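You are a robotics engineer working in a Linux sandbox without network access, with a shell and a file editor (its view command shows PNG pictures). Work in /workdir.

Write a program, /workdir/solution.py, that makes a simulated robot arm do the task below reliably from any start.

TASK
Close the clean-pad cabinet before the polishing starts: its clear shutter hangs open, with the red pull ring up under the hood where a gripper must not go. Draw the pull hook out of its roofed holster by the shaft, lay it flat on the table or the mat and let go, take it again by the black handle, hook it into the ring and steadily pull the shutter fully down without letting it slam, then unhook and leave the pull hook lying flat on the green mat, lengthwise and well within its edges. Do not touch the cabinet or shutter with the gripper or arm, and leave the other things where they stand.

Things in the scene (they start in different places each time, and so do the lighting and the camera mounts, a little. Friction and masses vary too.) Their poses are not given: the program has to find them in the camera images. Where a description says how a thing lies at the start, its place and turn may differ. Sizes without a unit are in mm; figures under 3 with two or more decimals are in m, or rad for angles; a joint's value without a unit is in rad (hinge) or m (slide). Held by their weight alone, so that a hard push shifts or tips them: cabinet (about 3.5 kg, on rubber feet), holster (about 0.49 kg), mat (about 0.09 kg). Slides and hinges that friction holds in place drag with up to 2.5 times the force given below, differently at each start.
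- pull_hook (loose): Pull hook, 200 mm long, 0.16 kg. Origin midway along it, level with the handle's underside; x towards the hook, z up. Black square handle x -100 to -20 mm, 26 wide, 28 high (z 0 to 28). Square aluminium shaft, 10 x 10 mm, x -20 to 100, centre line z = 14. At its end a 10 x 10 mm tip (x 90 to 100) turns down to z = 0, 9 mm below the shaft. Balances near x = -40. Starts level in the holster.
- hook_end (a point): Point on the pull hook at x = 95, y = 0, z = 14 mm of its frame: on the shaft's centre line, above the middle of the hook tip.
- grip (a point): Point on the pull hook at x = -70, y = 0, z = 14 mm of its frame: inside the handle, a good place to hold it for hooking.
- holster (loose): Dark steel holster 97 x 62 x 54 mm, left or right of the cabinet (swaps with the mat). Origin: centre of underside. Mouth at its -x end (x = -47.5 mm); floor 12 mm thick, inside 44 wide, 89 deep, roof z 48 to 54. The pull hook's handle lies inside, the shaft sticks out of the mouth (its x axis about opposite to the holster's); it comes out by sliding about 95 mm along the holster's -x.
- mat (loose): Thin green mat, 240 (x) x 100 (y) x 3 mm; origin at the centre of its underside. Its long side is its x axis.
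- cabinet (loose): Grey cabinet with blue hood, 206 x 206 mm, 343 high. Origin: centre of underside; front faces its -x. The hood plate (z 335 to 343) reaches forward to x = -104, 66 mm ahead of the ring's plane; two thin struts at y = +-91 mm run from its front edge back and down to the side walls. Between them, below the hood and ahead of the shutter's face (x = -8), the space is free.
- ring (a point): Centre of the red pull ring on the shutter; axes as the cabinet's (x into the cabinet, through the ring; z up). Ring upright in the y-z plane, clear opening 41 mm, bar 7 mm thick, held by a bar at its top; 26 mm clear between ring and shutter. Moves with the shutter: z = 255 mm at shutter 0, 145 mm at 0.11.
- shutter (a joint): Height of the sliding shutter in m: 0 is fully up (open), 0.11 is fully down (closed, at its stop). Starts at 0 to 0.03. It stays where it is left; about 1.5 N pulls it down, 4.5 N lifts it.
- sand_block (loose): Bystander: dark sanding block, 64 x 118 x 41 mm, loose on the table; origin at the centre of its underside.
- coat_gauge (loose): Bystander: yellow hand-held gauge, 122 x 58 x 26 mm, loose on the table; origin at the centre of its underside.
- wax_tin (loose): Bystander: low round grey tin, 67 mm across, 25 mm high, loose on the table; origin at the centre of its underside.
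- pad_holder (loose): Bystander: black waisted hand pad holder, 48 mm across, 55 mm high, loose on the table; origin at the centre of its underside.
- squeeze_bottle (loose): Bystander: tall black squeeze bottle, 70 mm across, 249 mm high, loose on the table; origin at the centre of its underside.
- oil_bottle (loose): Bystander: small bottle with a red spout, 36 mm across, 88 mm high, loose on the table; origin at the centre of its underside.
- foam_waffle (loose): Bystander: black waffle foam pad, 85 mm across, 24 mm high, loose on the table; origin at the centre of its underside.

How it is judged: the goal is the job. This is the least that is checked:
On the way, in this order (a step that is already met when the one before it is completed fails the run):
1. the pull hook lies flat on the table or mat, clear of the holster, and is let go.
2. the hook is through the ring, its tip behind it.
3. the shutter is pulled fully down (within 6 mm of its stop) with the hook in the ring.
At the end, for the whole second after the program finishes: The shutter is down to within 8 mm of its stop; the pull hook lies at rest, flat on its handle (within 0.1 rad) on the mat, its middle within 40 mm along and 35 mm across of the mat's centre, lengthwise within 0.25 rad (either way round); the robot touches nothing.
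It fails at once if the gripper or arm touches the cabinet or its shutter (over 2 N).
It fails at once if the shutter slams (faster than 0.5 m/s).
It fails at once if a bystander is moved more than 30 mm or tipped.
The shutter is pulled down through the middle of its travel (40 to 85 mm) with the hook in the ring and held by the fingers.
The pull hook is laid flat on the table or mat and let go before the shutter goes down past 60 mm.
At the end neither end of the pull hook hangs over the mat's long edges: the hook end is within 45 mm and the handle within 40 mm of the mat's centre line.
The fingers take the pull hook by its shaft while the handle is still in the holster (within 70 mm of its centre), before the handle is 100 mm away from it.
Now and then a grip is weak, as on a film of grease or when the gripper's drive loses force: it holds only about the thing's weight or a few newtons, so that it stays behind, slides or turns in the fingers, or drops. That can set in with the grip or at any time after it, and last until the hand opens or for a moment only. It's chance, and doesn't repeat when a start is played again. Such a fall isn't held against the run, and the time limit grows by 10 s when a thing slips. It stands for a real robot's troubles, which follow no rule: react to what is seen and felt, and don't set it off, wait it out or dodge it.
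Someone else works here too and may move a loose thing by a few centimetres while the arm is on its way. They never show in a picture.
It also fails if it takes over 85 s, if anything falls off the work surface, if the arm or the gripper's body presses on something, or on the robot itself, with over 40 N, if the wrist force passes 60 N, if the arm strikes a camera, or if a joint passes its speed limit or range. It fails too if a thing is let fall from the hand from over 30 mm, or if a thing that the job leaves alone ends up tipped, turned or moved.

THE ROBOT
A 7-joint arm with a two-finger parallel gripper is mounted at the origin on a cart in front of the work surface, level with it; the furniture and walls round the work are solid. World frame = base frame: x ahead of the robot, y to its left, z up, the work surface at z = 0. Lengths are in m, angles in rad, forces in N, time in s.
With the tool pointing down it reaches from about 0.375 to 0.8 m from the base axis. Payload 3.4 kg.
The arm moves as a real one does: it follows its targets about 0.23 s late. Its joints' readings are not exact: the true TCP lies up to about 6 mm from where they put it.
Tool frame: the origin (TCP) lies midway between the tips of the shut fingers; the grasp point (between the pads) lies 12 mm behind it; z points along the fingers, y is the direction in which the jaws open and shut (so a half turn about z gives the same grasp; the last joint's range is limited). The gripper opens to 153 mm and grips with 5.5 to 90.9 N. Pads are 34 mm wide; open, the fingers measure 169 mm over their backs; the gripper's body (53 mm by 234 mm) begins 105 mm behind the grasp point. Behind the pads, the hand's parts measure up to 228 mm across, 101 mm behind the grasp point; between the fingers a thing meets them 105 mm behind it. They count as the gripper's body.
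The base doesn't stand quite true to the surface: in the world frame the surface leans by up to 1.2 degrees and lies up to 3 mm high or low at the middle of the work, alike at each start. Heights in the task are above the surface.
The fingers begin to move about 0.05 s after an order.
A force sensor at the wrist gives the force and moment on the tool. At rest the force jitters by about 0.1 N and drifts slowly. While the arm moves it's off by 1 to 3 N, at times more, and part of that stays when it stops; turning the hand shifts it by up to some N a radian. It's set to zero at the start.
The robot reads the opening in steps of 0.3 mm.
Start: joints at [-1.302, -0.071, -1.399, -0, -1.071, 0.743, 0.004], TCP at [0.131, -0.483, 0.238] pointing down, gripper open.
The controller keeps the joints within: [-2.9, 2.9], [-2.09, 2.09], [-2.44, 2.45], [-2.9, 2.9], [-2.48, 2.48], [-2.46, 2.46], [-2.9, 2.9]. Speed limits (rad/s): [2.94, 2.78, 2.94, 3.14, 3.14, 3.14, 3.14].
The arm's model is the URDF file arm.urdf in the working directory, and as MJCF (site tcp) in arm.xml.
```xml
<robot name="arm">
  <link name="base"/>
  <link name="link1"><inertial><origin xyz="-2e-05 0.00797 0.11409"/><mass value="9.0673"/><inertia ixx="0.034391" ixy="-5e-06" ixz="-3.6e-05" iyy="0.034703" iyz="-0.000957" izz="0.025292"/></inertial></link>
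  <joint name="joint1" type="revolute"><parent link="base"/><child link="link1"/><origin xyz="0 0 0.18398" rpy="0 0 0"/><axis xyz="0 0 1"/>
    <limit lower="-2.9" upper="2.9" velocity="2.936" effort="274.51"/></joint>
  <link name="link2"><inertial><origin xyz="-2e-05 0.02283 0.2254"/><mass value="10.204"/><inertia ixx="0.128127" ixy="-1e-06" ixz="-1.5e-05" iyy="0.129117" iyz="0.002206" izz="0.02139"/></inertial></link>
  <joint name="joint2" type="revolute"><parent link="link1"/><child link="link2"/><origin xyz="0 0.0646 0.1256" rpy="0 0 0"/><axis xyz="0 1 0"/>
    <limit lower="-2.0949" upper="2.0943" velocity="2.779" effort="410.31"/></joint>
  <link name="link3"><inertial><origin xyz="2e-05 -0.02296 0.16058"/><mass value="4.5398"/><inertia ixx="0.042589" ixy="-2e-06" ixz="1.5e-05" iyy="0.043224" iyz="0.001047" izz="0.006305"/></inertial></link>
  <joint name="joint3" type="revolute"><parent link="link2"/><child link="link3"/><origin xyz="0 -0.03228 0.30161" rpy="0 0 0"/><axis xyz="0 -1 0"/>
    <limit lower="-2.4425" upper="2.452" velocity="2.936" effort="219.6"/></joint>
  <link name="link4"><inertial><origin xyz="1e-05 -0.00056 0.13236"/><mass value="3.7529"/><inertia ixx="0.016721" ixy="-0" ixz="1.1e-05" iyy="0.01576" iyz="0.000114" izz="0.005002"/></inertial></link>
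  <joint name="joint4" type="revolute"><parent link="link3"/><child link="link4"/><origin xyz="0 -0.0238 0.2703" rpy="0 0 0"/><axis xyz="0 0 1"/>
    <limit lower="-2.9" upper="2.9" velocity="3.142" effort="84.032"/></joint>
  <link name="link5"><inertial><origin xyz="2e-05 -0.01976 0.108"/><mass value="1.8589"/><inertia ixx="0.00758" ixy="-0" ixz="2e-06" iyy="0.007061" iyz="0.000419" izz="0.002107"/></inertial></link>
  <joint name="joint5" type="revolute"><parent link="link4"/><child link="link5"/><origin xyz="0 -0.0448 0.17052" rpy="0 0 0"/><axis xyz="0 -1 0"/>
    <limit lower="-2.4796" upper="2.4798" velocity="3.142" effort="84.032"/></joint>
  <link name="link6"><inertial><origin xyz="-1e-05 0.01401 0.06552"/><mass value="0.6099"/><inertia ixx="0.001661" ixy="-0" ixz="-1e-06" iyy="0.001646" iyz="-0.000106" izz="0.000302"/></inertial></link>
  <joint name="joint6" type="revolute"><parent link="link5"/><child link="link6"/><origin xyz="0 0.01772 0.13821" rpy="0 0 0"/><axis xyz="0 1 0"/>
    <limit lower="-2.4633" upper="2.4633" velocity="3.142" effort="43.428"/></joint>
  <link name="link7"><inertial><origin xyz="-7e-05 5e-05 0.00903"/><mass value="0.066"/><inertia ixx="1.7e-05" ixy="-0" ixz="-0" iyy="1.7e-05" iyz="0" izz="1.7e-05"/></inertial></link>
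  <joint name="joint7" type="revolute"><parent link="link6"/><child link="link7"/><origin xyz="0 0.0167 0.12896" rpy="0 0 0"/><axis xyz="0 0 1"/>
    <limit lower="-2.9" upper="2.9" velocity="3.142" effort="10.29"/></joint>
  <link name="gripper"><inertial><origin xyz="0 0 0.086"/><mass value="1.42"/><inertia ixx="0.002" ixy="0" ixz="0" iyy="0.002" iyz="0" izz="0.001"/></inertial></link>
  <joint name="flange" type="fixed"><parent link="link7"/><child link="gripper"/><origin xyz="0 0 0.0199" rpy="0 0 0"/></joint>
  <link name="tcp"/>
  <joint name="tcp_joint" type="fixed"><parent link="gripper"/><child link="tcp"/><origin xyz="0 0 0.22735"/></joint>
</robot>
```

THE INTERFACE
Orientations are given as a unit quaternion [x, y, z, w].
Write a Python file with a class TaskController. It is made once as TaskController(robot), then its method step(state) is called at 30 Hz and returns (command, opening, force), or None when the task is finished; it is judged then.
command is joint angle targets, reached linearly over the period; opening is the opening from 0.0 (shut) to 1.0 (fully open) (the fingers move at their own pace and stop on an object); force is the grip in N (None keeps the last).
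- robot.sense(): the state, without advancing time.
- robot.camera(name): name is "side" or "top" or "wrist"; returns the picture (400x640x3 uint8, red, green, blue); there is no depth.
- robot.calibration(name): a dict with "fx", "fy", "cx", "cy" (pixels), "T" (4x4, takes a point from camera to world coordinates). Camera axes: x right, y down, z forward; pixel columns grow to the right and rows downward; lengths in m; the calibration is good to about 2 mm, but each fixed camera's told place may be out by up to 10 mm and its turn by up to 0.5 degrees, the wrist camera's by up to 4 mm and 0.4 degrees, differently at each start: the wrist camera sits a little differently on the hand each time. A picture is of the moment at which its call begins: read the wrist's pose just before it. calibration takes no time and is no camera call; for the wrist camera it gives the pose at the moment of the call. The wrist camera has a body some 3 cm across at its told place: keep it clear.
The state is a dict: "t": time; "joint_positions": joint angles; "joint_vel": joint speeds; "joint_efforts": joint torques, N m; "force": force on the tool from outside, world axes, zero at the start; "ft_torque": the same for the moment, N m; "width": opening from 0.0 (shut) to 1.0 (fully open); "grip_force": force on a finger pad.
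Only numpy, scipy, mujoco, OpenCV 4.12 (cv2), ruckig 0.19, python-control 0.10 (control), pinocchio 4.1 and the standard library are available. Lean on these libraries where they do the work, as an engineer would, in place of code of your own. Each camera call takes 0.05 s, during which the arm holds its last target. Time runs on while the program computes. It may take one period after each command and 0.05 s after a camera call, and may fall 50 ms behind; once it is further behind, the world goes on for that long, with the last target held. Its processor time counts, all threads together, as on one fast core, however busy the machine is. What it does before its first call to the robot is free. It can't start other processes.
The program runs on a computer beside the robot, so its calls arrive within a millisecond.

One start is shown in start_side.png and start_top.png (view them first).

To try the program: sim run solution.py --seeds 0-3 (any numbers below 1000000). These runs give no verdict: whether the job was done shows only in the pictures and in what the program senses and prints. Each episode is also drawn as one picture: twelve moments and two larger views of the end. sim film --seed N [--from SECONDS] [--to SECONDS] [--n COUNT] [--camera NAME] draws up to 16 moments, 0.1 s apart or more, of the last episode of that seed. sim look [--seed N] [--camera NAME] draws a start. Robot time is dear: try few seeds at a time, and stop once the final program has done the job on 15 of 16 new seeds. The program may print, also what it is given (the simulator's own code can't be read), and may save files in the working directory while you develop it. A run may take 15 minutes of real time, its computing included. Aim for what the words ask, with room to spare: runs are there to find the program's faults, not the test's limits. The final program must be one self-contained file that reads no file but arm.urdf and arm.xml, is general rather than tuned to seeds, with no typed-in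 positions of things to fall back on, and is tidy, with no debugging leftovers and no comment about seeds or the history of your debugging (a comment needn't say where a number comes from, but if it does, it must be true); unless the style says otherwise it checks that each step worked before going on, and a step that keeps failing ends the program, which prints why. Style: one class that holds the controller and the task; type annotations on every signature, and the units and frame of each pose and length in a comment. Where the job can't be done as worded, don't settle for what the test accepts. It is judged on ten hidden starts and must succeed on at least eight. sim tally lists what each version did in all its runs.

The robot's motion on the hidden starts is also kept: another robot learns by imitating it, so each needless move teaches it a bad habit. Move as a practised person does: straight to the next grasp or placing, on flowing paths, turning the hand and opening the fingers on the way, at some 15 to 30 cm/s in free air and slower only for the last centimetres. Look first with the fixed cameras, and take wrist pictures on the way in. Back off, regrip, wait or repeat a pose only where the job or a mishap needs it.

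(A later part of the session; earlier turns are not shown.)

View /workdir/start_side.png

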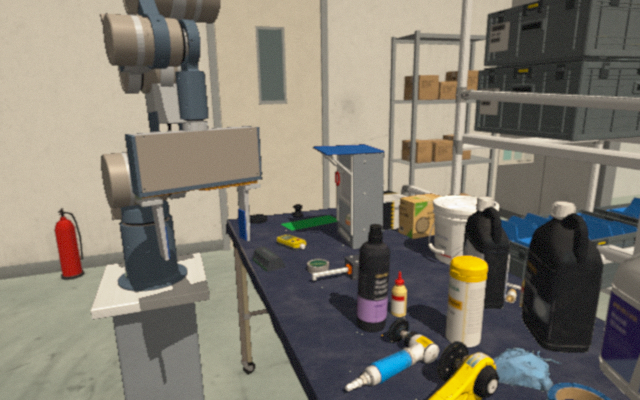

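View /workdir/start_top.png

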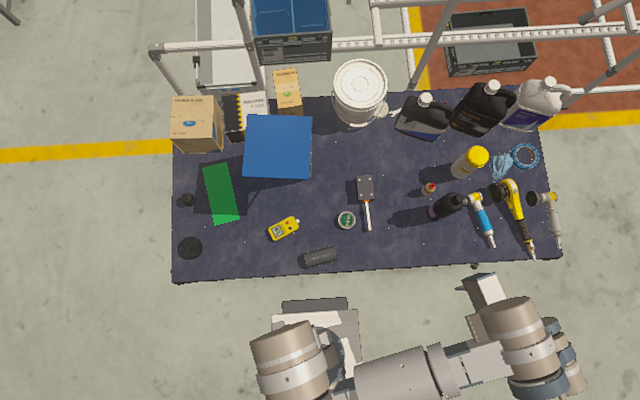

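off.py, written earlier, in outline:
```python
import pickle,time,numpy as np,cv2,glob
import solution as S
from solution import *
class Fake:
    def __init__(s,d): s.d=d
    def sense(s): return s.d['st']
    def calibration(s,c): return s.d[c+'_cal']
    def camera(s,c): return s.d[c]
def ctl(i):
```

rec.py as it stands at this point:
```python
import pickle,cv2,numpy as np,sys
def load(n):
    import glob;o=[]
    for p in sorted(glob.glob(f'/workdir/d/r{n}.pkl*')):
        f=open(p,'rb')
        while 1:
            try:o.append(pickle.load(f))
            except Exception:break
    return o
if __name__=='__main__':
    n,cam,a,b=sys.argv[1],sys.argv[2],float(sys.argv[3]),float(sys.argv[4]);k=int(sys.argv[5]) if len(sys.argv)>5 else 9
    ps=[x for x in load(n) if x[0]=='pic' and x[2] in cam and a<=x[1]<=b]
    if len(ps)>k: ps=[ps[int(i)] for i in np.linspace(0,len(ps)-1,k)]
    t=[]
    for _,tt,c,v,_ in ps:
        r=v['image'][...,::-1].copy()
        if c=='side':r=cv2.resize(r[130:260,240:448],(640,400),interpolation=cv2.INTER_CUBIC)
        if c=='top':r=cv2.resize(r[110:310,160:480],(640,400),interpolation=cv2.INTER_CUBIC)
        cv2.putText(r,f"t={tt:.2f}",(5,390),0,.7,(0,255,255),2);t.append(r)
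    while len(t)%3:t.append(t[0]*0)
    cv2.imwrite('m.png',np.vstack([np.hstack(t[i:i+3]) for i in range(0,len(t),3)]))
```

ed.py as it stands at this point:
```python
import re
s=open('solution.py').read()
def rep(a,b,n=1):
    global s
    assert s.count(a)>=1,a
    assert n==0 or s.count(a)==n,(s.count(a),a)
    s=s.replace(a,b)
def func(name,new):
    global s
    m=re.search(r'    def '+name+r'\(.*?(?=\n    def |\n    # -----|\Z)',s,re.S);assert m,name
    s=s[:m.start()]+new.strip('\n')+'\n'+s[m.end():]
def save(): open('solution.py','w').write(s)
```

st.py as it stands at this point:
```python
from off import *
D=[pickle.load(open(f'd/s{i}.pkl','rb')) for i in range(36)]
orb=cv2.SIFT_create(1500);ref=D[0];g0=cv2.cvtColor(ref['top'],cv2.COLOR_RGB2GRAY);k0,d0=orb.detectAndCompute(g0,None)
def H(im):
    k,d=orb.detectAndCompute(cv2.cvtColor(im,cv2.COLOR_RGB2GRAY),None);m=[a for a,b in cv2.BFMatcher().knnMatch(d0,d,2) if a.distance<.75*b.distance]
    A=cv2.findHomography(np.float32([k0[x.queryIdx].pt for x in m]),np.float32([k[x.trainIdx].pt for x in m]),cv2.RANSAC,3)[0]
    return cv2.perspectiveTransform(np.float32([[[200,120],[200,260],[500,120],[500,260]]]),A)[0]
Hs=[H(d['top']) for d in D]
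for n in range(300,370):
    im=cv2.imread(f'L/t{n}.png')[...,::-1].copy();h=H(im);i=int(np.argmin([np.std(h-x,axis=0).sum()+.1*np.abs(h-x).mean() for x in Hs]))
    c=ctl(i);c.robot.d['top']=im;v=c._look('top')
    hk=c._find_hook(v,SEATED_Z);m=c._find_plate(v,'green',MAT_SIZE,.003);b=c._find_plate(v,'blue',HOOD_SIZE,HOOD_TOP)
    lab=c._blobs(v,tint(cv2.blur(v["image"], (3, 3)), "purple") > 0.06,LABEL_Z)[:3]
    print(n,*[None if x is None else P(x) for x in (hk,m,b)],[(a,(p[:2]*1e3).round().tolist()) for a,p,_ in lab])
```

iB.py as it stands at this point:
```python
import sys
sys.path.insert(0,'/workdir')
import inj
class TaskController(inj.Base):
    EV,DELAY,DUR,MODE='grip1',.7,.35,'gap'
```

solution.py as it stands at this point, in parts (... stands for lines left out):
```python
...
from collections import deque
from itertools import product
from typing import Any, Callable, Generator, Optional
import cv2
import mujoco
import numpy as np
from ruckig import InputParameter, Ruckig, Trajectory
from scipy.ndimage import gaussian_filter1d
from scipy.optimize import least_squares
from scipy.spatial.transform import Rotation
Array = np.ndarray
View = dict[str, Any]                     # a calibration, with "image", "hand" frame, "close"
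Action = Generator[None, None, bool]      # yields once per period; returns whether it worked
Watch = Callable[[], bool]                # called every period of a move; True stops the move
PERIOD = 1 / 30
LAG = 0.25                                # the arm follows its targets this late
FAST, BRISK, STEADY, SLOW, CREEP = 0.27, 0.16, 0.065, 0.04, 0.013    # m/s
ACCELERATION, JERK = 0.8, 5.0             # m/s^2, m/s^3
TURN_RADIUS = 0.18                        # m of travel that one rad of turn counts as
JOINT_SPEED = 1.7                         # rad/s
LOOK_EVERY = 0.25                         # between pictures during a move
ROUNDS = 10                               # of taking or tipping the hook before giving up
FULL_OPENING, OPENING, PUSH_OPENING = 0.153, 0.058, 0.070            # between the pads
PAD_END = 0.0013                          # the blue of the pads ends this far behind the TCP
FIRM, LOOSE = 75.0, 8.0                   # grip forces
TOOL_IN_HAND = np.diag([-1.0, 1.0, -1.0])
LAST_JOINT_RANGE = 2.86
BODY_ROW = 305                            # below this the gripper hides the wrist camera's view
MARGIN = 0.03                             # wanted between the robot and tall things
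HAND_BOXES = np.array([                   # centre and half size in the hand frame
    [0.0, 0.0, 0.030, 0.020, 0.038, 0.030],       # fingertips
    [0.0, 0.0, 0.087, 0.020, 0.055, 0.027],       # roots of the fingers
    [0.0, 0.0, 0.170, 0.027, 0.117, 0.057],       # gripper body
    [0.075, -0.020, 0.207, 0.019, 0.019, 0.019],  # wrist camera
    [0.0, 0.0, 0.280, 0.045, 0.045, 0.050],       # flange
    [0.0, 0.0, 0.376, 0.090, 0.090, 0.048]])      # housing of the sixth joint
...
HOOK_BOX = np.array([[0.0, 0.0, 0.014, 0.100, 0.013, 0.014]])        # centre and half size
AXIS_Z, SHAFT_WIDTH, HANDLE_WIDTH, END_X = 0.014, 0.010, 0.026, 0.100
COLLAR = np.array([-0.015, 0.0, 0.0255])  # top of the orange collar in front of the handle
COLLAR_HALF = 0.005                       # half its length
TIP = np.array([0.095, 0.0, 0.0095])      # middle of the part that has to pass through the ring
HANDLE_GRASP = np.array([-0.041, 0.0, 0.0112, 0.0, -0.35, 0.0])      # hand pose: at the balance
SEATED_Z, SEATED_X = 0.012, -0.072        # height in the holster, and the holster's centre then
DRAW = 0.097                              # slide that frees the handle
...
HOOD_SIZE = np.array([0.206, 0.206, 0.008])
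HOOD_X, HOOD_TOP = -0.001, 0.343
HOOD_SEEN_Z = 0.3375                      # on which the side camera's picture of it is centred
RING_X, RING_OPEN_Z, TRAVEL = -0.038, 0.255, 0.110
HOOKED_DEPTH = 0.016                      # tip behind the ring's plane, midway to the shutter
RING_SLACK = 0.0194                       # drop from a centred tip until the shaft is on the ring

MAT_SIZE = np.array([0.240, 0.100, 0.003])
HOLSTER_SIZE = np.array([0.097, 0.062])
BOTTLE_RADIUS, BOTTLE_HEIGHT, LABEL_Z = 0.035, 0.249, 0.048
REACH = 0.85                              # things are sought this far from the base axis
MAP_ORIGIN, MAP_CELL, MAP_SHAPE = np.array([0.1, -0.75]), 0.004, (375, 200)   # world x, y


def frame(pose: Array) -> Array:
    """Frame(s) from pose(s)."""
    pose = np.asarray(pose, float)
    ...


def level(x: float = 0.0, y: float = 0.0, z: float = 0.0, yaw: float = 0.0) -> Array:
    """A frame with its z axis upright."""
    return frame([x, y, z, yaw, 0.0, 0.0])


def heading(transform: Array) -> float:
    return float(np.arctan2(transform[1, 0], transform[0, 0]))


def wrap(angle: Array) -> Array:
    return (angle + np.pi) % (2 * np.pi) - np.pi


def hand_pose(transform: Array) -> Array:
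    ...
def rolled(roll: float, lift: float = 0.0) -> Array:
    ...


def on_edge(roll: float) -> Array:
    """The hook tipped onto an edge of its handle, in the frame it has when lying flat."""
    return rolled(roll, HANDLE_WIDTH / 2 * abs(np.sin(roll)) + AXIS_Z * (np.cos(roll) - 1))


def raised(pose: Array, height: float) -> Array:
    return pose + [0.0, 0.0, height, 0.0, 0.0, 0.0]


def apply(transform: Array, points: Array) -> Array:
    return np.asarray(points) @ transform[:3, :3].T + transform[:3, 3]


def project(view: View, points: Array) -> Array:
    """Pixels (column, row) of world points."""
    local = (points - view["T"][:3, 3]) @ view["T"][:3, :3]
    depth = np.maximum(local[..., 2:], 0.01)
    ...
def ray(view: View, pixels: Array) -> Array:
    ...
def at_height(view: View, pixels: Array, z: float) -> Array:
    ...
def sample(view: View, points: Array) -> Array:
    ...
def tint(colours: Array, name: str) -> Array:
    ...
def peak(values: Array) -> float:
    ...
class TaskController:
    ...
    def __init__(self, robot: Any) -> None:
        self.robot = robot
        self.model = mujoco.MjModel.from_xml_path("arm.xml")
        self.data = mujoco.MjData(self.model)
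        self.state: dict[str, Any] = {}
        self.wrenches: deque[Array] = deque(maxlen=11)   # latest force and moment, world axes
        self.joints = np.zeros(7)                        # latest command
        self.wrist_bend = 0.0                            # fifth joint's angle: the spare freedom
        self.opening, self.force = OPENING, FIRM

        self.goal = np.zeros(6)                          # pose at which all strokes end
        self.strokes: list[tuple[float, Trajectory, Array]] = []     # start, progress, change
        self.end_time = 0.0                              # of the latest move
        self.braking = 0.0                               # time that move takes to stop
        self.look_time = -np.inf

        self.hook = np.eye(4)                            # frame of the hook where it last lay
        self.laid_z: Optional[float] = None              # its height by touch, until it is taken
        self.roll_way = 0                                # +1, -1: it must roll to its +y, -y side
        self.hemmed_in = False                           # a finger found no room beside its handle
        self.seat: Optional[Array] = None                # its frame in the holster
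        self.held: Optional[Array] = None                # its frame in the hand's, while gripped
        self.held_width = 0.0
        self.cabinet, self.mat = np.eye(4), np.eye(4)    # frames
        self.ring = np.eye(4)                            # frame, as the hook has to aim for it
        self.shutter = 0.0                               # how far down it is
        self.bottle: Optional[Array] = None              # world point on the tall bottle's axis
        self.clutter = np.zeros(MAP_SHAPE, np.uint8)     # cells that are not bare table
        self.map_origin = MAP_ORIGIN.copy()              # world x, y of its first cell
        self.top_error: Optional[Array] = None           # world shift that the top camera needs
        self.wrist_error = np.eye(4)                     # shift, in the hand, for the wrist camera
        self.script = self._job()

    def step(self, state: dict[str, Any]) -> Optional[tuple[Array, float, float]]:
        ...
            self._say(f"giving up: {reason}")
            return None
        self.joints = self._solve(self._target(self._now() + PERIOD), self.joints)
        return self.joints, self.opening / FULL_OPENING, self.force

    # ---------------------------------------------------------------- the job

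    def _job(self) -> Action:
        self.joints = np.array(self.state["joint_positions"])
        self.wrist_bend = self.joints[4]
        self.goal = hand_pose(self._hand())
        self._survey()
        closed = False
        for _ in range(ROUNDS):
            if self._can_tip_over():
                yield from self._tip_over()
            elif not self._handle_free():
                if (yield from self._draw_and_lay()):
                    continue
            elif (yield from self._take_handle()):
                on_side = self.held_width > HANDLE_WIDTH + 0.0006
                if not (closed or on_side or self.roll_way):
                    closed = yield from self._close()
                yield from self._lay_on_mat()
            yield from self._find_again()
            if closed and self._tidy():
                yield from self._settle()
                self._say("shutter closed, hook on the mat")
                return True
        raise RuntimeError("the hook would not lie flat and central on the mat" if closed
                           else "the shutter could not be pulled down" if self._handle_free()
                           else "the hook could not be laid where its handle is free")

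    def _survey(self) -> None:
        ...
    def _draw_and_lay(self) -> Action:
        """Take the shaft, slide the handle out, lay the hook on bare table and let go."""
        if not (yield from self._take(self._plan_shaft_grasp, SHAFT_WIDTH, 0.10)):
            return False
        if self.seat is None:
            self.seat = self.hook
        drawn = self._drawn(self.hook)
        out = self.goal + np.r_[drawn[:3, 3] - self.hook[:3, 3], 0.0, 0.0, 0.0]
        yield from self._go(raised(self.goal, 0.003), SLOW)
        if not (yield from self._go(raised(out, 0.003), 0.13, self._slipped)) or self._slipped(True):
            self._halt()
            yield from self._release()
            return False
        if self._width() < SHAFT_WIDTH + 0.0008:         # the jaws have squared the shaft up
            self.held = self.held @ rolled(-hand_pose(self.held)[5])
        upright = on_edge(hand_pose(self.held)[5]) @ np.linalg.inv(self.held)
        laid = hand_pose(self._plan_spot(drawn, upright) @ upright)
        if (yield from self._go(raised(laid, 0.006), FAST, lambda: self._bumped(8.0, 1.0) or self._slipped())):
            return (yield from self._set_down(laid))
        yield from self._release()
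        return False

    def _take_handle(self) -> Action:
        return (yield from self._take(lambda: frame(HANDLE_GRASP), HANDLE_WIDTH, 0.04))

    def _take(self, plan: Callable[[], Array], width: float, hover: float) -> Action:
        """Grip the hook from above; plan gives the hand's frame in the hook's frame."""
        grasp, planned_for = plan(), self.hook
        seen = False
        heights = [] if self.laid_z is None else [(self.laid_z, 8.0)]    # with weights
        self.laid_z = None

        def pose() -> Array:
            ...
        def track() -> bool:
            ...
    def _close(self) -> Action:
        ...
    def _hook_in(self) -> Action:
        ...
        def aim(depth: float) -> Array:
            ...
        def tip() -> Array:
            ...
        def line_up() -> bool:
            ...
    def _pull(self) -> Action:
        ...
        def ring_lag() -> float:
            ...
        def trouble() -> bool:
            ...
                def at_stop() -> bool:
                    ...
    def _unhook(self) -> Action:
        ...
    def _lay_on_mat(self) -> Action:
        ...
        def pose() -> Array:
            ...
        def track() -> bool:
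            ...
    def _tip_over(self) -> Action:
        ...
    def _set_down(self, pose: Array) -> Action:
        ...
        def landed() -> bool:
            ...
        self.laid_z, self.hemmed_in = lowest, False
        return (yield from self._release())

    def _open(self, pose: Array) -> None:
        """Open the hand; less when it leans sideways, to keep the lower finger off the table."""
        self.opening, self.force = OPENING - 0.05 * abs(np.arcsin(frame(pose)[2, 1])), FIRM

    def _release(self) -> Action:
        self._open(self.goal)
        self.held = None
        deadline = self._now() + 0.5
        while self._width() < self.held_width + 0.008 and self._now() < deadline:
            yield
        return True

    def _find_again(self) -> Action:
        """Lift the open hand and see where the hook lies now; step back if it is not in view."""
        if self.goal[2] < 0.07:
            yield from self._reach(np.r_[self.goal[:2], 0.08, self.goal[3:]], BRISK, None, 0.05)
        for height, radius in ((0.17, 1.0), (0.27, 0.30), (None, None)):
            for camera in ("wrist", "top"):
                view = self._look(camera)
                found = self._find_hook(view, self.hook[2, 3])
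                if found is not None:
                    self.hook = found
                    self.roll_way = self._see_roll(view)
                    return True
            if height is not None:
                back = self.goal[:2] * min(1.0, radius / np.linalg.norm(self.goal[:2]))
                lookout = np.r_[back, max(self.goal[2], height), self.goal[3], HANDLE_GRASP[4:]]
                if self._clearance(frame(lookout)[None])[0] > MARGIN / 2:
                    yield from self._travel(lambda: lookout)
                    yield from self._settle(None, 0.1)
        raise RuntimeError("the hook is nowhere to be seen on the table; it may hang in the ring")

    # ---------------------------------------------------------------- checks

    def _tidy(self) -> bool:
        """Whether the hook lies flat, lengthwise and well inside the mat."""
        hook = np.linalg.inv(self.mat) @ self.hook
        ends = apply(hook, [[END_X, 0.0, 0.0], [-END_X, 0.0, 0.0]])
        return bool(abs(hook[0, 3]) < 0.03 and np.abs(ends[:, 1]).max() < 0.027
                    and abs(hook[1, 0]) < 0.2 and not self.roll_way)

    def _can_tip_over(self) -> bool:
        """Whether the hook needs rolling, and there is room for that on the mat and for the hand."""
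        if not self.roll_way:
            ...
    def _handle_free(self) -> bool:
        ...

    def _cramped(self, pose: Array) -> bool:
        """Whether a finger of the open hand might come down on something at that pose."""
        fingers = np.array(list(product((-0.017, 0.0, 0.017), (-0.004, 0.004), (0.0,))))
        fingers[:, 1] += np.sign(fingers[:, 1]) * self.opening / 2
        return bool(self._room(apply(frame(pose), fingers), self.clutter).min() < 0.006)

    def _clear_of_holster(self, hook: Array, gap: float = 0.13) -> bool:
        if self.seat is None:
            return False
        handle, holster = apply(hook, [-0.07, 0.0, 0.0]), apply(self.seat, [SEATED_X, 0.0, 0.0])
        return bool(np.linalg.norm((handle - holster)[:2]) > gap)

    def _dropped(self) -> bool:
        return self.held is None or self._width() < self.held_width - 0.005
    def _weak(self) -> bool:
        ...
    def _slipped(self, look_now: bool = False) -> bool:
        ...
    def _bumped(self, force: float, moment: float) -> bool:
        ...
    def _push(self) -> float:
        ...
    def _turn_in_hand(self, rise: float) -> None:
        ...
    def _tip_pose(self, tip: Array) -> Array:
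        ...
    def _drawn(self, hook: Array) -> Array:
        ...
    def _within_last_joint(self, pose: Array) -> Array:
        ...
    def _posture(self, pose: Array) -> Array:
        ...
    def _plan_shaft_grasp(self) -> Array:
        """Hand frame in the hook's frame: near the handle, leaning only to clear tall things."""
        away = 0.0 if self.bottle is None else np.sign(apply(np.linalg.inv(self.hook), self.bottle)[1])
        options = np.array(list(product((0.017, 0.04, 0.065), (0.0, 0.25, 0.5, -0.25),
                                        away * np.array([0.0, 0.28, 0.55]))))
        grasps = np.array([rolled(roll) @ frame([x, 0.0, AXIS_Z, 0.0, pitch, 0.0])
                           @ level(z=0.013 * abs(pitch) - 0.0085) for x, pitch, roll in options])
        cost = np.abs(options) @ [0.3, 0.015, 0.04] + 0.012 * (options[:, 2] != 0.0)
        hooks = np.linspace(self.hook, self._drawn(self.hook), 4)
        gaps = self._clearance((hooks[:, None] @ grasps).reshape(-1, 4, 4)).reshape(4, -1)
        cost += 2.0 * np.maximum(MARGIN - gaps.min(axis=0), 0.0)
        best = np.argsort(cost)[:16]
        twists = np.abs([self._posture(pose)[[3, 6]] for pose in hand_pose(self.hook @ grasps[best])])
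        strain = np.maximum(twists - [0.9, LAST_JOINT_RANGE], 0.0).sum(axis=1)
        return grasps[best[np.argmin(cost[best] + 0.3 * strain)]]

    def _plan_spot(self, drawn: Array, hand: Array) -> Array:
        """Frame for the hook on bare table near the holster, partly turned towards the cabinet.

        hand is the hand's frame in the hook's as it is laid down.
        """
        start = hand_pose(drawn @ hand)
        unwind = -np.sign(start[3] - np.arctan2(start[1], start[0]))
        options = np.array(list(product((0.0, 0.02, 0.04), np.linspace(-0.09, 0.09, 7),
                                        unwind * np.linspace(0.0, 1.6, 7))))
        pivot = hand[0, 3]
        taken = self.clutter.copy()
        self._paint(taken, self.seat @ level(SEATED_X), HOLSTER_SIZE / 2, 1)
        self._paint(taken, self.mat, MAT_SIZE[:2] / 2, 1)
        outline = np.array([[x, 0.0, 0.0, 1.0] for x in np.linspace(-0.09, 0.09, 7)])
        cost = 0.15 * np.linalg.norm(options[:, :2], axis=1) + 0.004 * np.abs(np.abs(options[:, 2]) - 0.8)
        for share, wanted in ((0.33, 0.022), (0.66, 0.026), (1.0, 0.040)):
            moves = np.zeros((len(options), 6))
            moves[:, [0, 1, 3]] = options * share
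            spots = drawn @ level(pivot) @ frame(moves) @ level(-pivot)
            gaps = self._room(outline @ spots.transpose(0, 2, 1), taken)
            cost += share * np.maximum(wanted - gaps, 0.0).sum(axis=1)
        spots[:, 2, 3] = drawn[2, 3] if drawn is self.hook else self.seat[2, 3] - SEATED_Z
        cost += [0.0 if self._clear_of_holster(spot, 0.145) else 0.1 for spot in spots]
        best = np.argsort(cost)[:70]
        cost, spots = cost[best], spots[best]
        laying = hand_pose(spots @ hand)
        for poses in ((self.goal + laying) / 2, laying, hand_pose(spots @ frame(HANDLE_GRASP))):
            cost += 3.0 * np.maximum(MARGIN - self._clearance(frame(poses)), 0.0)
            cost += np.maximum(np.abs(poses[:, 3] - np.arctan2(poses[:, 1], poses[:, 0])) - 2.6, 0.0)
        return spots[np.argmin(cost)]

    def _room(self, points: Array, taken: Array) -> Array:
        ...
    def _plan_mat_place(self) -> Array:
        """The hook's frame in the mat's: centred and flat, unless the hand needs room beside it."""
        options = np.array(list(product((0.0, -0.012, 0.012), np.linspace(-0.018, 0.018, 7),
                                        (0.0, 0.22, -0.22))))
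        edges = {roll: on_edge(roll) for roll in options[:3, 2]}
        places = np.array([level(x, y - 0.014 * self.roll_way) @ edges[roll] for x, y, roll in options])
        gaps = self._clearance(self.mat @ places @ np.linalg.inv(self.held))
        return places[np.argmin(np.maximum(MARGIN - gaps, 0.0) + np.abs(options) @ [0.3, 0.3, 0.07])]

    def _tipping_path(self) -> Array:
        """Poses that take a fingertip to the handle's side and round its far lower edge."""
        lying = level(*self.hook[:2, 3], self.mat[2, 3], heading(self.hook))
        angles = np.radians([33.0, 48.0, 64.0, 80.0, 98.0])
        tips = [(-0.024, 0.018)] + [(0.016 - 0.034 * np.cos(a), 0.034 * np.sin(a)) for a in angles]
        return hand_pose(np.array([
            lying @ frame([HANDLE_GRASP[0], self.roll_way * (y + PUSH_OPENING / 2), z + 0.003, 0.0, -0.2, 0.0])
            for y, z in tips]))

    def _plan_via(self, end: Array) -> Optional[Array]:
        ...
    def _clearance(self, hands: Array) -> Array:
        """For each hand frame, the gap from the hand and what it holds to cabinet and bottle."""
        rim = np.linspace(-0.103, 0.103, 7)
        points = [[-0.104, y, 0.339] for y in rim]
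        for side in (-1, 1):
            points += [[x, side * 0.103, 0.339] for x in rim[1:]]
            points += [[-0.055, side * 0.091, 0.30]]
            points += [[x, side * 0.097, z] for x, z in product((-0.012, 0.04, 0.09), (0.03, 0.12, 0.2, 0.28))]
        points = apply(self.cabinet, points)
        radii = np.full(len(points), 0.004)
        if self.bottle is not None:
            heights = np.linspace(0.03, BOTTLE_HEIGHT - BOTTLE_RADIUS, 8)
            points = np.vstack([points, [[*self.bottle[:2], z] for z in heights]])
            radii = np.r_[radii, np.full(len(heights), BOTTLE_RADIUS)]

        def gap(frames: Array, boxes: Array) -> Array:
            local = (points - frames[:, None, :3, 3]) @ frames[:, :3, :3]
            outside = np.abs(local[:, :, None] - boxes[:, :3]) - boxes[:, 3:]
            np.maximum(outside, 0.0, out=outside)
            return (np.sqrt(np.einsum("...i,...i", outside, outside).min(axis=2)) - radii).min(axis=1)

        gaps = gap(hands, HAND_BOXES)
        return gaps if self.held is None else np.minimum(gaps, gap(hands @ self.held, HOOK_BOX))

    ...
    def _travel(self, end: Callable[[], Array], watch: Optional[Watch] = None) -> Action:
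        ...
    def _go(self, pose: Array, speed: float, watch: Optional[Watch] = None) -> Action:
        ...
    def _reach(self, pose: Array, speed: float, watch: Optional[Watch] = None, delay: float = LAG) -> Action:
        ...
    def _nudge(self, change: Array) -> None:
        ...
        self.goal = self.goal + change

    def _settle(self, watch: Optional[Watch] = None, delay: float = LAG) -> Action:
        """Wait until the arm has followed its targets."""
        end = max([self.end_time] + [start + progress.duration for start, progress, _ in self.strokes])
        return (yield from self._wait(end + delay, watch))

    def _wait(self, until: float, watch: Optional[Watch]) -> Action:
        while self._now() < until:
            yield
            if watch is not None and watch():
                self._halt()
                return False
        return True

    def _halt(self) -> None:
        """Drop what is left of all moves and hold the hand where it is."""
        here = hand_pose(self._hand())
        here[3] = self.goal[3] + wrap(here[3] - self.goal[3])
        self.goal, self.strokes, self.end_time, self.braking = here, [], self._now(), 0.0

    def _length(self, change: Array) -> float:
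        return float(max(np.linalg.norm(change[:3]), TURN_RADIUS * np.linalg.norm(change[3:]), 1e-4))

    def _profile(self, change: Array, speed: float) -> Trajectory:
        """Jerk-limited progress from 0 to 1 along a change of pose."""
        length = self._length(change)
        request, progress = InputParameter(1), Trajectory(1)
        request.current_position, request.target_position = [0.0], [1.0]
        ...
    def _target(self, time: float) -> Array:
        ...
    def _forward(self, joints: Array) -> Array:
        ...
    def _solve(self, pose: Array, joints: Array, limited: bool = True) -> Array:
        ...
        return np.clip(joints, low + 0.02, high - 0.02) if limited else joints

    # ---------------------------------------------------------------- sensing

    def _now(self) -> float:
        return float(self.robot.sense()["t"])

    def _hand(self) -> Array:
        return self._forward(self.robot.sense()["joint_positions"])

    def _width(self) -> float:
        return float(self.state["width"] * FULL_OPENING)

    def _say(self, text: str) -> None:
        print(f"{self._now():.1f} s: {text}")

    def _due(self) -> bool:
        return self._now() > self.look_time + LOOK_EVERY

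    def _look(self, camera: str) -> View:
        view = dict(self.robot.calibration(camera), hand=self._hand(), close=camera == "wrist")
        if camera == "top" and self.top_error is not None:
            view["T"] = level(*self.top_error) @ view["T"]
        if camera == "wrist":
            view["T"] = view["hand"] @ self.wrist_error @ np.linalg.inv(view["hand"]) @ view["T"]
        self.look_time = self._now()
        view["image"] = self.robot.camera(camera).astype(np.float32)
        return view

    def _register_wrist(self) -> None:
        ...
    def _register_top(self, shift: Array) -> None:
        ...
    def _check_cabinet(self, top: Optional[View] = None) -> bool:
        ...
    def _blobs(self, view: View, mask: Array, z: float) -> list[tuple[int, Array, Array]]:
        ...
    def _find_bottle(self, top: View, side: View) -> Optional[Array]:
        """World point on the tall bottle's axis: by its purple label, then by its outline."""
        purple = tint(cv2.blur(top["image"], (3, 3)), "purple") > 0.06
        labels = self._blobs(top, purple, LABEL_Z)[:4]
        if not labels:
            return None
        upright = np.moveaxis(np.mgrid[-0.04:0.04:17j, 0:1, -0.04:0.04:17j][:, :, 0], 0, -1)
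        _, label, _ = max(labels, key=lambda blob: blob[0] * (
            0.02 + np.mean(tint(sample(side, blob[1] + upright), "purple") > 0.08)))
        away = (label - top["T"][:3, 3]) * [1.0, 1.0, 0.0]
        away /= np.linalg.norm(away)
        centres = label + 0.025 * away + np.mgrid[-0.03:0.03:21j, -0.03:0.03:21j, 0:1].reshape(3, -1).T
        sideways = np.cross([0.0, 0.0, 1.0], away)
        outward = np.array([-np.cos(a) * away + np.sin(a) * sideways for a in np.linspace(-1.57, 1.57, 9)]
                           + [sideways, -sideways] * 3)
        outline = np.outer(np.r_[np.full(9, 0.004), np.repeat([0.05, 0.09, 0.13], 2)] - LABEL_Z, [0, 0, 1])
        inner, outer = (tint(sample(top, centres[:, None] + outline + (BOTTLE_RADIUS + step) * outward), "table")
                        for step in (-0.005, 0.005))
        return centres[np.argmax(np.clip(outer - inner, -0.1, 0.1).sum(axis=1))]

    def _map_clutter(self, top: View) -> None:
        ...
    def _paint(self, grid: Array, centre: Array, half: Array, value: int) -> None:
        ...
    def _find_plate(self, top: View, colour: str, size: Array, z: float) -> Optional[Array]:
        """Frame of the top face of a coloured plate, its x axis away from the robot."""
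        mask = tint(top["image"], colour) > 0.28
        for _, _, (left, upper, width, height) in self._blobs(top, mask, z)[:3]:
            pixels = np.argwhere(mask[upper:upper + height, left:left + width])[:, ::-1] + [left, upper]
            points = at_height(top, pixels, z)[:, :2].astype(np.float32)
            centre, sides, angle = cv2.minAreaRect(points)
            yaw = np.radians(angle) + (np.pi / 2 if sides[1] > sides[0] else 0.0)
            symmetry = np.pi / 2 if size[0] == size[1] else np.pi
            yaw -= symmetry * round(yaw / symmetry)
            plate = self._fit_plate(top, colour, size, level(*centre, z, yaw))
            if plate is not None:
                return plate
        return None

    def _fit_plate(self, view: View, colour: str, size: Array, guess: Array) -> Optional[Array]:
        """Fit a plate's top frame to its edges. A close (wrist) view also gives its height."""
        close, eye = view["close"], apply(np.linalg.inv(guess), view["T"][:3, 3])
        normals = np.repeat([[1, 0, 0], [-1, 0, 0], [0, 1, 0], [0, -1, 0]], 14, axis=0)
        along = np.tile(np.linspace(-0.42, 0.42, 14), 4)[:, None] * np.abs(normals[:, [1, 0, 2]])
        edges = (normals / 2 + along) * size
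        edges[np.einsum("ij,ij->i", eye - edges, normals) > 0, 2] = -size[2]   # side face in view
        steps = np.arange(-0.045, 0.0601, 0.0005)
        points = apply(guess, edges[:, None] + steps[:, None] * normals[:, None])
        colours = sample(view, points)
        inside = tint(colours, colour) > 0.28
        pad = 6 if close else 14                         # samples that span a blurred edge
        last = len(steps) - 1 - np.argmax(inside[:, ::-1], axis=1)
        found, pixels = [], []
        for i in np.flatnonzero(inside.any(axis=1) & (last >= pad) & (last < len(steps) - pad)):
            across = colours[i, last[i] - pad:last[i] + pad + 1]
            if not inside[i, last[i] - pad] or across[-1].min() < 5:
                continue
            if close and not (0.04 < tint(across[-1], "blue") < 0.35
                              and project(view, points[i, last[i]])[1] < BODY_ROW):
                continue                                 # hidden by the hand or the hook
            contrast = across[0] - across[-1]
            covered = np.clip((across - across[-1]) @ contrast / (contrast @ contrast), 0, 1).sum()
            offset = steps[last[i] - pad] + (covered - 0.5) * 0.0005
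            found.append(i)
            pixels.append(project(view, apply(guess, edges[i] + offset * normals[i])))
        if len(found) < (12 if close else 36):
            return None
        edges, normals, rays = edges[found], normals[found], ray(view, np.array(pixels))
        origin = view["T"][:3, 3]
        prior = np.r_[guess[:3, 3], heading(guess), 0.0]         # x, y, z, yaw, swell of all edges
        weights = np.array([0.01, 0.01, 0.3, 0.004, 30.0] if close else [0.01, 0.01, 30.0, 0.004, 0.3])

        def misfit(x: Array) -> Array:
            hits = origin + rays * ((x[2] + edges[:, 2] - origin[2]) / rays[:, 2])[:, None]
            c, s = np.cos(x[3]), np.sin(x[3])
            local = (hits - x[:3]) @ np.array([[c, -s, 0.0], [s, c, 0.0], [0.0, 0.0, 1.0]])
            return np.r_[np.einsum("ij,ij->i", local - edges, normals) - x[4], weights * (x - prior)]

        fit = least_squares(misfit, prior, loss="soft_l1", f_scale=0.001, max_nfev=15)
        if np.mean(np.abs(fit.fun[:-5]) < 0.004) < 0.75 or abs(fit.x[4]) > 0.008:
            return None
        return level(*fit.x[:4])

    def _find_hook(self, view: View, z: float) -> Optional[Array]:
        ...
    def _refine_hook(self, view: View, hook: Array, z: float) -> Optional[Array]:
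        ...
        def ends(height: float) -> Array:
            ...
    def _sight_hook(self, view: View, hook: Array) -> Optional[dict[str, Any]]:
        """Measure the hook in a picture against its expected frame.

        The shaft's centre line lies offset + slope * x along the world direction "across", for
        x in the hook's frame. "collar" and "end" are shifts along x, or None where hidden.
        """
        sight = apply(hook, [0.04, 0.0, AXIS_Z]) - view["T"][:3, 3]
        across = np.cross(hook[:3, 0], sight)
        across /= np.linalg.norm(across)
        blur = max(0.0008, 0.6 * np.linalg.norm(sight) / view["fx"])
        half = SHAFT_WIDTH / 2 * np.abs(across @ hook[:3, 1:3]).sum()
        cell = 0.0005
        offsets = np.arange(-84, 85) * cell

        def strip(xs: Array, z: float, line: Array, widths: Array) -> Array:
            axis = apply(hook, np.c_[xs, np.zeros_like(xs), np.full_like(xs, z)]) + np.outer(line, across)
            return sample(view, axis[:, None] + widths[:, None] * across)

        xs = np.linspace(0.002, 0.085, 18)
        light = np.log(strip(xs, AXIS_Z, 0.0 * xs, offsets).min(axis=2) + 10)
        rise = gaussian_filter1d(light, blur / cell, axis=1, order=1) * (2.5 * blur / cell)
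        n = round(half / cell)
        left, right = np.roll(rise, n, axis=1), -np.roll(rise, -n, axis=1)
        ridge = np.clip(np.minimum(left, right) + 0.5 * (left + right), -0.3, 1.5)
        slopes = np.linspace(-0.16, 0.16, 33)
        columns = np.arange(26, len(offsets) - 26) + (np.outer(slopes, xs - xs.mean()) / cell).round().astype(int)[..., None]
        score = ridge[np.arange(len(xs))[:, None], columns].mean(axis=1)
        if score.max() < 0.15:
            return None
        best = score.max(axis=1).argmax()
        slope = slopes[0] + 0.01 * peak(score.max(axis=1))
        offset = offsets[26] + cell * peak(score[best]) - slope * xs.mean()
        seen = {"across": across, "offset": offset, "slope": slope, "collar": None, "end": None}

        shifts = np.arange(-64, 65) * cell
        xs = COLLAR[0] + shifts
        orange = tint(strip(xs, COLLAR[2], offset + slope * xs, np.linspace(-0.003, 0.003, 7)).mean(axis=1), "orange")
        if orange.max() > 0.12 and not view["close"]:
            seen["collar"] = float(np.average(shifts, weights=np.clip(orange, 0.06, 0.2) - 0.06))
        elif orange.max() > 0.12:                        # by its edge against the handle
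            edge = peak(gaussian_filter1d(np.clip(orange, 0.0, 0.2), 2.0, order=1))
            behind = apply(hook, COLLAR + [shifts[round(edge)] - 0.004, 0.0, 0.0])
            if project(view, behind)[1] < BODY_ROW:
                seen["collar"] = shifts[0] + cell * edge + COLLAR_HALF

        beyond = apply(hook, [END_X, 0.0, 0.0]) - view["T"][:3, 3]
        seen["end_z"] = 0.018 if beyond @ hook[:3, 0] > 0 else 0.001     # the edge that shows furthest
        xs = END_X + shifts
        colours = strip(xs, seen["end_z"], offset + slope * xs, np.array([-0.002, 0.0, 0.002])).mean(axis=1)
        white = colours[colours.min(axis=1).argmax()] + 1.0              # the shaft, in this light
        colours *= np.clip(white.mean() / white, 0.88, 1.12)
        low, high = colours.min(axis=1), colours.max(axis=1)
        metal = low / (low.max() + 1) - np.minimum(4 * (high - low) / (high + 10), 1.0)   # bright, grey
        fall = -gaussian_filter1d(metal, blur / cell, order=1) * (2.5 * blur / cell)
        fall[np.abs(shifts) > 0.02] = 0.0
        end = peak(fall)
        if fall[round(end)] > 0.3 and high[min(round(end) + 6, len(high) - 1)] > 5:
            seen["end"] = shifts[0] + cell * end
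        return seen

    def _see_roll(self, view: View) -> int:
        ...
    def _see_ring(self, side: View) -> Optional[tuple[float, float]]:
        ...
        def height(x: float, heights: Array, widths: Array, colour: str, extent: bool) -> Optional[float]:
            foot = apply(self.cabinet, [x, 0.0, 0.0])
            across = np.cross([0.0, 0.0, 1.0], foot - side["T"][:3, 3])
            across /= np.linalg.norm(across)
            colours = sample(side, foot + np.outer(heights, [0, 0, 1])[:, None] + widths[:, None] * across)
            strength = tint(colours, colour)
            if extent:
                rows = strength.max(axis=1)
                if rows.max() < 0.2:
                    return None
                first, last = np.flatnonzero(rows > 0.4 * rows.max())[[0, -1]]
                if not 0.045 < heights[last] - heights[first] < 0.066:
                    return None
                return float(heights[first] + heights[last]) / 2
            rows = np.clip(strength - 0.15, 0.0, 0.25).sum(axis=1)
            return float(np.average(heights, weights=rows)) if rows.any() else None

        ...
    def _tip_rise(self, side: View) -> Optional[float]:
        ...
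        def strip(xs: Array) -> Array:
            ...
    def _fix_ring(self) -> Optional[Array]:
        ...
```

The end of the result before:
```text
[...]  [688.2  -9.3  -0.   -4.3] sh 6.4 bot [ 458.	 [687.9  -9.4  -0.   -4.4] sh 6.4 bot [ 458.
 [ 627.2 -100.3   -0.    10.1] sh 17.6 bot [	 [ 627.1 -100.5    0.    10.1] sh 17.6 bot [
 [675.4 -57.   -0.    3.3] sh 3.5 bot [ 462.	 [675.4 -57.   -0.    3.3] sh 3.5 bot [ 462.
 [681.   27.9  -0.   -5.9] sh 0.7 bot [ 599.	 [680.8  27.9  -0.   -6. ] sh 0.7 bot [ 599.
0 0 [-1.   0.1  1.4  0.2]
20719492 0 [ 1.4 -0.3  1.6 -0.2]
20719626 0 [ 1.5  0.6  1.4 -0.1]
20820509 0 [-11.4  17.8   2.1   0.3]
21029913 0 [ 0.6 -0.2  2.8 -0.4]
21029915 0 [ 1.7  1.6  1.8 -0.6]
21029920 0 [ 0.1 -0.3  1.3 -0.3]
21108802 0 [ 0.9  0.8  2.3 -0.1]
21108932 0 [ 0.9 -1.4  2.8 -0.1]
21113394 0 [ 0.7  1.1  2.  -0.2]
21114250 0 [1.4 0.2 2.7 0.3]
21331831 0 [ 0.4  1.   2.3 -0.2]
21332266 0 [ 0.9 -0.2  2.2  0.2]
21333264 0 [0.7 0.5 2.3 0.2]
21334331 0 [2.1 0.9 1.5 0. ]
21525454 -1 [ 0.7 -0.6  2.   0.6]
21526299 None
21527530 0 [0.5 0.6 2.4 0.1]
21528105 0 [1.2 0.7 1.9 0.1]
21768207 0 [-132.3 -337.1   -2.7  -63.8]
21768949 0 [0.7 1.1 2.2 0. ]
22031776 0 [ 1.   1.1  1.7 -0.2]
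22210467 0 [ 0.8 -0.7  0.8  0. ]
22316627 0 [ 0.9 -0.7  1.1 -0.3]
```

```bash
cd /workdir && cat > st4.py <<'EOF'
from off import *
from rec import load
import re
def m(c,side):
    H=np.arange(0.085, 0.315, 0.0005);W=np.arange(-0.05, 0.05, 0.0015)
    foot=apply(c.cabinet,[RING_X,0,0]);a=np.cross([0,0,1.],foot-side['T'][:3,3]);a/=np.linalg.norm(a)
    r=tint(sample(side,foot+np.outer(H,[0,0,1])[:,None]+W[:,None]*a),'red').max(1);f,l=np.flatnonzero(r>.4*r.max())[[0,-1]]
    return r.max(),(H[l]-H[f])*1e3
R=[]
for i in range(36):
    c=ctl(i);c._survey();t=c._look('top')
    g=np.mgrid[-.04:.04:9j,-.04:.04:9j,0:1][:,:,:,0].transpose(1,2,0)
    R.append([*m(c,c._look('side')),tint(sample(t,apply(c.mat,g*[2.6,1,1])),'green').min(),tint(sample(t,apply(c.cabinet,g*2+[0,0,.343])),'blue').min(),np.percentile(tint(sample(t,g*[3,8,1]+[.45,0,0]),'blue'),95)])
R=np.array(R);print(R.min(0),R.max(0))
Q=[]
for f in sorted(glob.glob('d/r*.pkl')):
    for x in load(re.findall(r'r(\d+)',f)[0]):
        if x[0]=='pic' and x[2]=='side' and x[1]>1:
            v=dict(x[3]);v['image']=v['image'].astype('f4');c.cabinet=x[4]['cabinet'];Q.append(m(c,v))
Q=np.array(Q);print(len(Q),np.percentile(Q,[0,1,5,50,95,99,100],axis=0).T)
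EOF
python3 st4.py
```

```text
[ 0.3981 48.5     0.3502  0.3847  0.1179] [ 0.8161 54.      0.4814  0.5027  0.2563]
273 [[ 0.4103  0.4374  0.5043  0.5497  0.6802  0.7659  0.7786]
 [48.5    49.     50.5    52.     53.5    54.     56.    ]]
```

```bash
cd /workdir && cat > e16.py <<'EOF'
from ed import *
rep("0.045 < heights[last]","0.042 < heights[last]")
rep('colour) > 0.28','colour) > PLATE_TINT',2)
rep("REACH = 0.85 ","PLATE_TINT = 0.30                         # mat and hood show more of their tint than this\nREACH = 0.85 ")
func('_find_again','''
    def _find_again(self) -> Action:
        """Lift the open hand and see where the hook lies now; step back if it is not in view."""
        def sighted() -> bool:
            for camera in ("wrist", "top"):
                view = self._look(camera)
                found = self._find_hook(view, self.hook[2, 3])
                if found is not None:
                    self.hook = found
                    self.roll_way = self._see_roll(view)
                    return True
            return False

        if self.goal[2] < 0.07:
            yield from self._reach(np.r_[self.goal[:2], 0.08, self.goal[3:]], BRISK, None, 0.05)
        if sighted():
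            return True
        for height, radius in ((0.17, REACH), (0.27, 0.30)):     # of the TCP, about the base axis
            back = self.goal[:2] * min(1.0, radius / np.linalg.norm(self.goal[:2]))
            lookout = np.r_[back, max(self.goal[2], height), self.goal[3], HANDLE_GRASP[4:]]
            if self._clearance(frame(lookout)[None])[0] > MARGIN / 2:
                yield from self._travel(lambda: lookout)
                yield from self._settle(None, 0.1)
            if sighted():
                return True
        raise RuntimeError("the hook is nowhere to be seen on the table; it may hang in the ring")
''')
rep('''        columns = np.arange(26, len(offsets) - 26) + (np.outer(slopes, xs - xs.mean()) / cell).round().astype(int)[..., None]
''','''        shear = (np.outer(slopes, xs - xs.mean()) / cell).round().astype(int)
        columns = np.arange(26, len(offsets) - 26) + shear[..., None]
''')
rep('''        orange = tint(strip(xs, COLLAR[2], offset + slope * xs, np.linspace(-0.003, 0.003, 7)).mean(axis=1), "orange")
''','''        colours = strip(xs, COLLAR[2], offset + slope * xs, np.linspace(-0.003, 0.003, 7)).mean(axis=1)
        orange = tint(colours, "orange")
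''')
rep('''        inner, outer = (tint(sample(top, centres[:, None] + outline + (BOTTLE_RADIUS + step) * outward), "table")
                        for step in (-0.005, 0.005))
''','''        rim = centres[:, None] + outline + BOTTLE_RADIUS * outward
        inner, outer = (tint(sample(top, rim + step * outward), "table") for step in (-0.005, 0.005))
''')
rep('''        return hand_pose(np.array([
            lying @ frame([HANDLE_GRASP[0], self.roll_way * (y + PUSH_OPENING / 2), z + 0.003, 0.0, -0.2, 0.0])
            for y, z in tips]))
''','''        poses = [[HANDLE_GRASP[0], self.roll_way * (y + PUSH_OPENING / 2), z + 0.003, 0.0, -0.2, 0.0]
                 for y, z in tips]
        return hand_pose(lying @ frame(poses))
''')
rep('''            points += [[x, side * 0.097, z] for x, z in product((-0.012, 0.04, 0.09), (0.03, 0.12, 0.2, 0.28))]
''','''            points += [[x, side * 0.097, z] for x in (-0.012, 0.04, 0.09) for z in (0.03, 0.12, 0.2, 0.28)]
''')
rep('''        points = [[-0.104, y, 0.339] for y in rim]
''','''        points = [[-0.104, y, 0.339] for y in rim]       # cabinet's frame: hood, struts, side walls
''')
rep('''        if (yield from self._go(raised(laid, 0.006), FAST, lambda: self._bumped(8.0, 1.0) or self._slipped())):
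''','''        if (yield from self._go(raised(laid, 0.006), FAST,
                                lambda: self._bumped(8.0, 1.0) or self._slipped())):
''')
rep('''        options = np.array(list(product((0.017, 0.04, 0.065), (0.0, 0.25, 0.5, -0.25),
                                        away * np.array([0.0, 0.28, 0.55]))))
''','''        options = np.array(list(product((0.017, 0.04, 0.065), (0.0, 0.25, 0.5, -0.25),
                                        away * np.array([0.0, 0.28, 0.55]))))    # x, pitch, roll
''')
rep('''unwind * np.linspace(0.0, 1.6, 7))))''','''unwind * np.linspace(0.0, 1.6, 7))))     # x, y, yaw from drawn''')
rep('''                                        (0.0, 0.22, -0.22))))''','''                                        (0.0, 0.22, -0.22))))                    # x, y, roll''')
rep('''        tips = [(-0.024, 0.018)] + [(0.016 - 0.034 * np.cos(a), 0.034 * np.sin(a)) for a in angles]
''','''        tips = [(-0.024, 0.018)]                         # y, z in that frame, for a roll towards +y
        tips += [(0.016 - 0.034 * np.cos(a), 0.034 * np.sin(a)) for a in angles]
''')
rep('''        """Grip the hook from above; plan gives the hand's frame in the hook's frame."""''','''        """Grip the hook where it is width wide, coming down from hover above the grasp.

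        plan gives the hand's frame in the hook's frame.
        """''')
rep('''    def _take_handle(self) -> Action:
''','''    def _take_handle(self) -> Action:
        """Grip the handle where the hook balances, so that a weak grip still holds it level."""
''')
rep('''    def _release(self) -> Action:
''','''    def _release(self) -> Action:
        """Open the hand until the pads are clear of the hook."""
''')
rep('''    def _clear_of_holster(self, hook: Array, gap: float = 0.13) -> bool:
''','''    def _clear_of_holster(self, hook: Array, gap: float = 0.13) -> bool:
        """Whether a hook in that frame has its handle over gap from the holster's centre."""
''')
rep('''    def _wait(self, until: float, watch: Optional[Watch]) -> Action:
''','''    def _wait(self, until: float, watch: Optional[Watch]) -> Action:
        """Let the moves run until a time; halt and return False if the watch says so."""
''')
rep('''    def _length(self, change: Array) -> float:
''','''    def _length(self, change: Array) -> float:
        """The size of a change of pose in m: its shift or its turn, whichever counts for more."""
''')
rep('''    def _hand(self) -> Array:
''','''    def _hand(self) -> Array:
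        """The hand's frame as the joints read now."""
''')
rep('''    def _width(self) -> float:
''','''    def _width(self) -> float:
        """The gap between the pads in m."""
''')
rep('''    def _look(self, camera: str) -> View:
''','''    def _look(self, camera: str) -> View:
        """A picture with its corrected calibration."""
''')
rep('''def heading(transform: Array) -> float:
''','''def heading(transform: Array) -> float:
    """Yaw of a frame's x axis."""
''')
rep('''def raised(pose: Array, height: float) -> Array:
''','''def raised(pose: Array, height: float) -> Array:
    """A pose moved up along the world's z."""
''')
rep('''def apply(transform: Array, points: Array) -> Array:
''','''def apply(transform: Array, points: Array) -> Array:
    """Points given in a frame, in that frame's parent."""
''')
rep('''    def _job(self) -> Action:
''','''    def _job(self) -> Action:
        """Do whatever the hook's place calls for next, and look at the outcome each time."""
''')
rep("        self.held_width = 0.0\n","        self.held_width = 0.0                            # between the pads, as the grip began\n")
save()
EOF
python3 e16.py; python3 off.py | grep -vc " cab "; python3 st.py | grep -c None; awk 'length>108{print FILENAME": "NR": "length}' solution.py; python3 - <<'EOF'
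import ast,re
s=open('/workdir/solution.py').read();t=ast.parse(s)
for n in ast.walk(t):
    if isinstance(n,ast.FunctionDef):
        if n.returns is None or any(a.annotation is None and a.arg!='self' for a in n.args.args): print('unannotated',n.name)
        if len(re.findall(r'\b'+n.name+r'\b',s))<2: print('unused',n.name)
for w in set(re.findall(r'\b[A-Z][A-Z_]{2,}\b',s)):
    if len(re.findall(r'\b'+w+r'\b',s))<2: print('once',w)
EOF
sim run iB.py --seeds 114
```

```text
0
0
solution.py: 825: 109
unused __init__
once INTER_LINEAR
once MORPH_OPEN
seed 114: ran (26.75 s)
  peaks (forces smoothed over 0.04 s; joint_speed as a share of its limit): {'wrist_N': 14.39, 'joint_speed': 0.55}
  printed:
    record 22988726
      INJECT gap at 4.7
      _draw_and_lay 0.1-5.3 False hook [ 536.7 -236.1    5.6 -178.9] sh 2.2 ring [638.6  -9.4 252.8   4.4] w 9.7
      _find_again 5.3-6.2 True hook [ 479.8 -250.6    2.  -171.8] sh 2.2 ring [638.6  -9.4 252.8   4.4] w 9.7
      _pull 18.0-20.6 True hook [ 427.7 -244.2   -4.   -95.4] sh 109.6 ring [651.   -7.  141.6   4.5] w 25.5
      _find_again 24.5-25.3 True hook [621.5 295.3   7.5 -12.3] sh 109.6 ring [651.   -7.  141.6   4.5] w 25.5
    25.4 s: shutter closed, hook on the mat
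seed 114 drawn, picture: /workdir/pics/film_80_114.png
1 run
```

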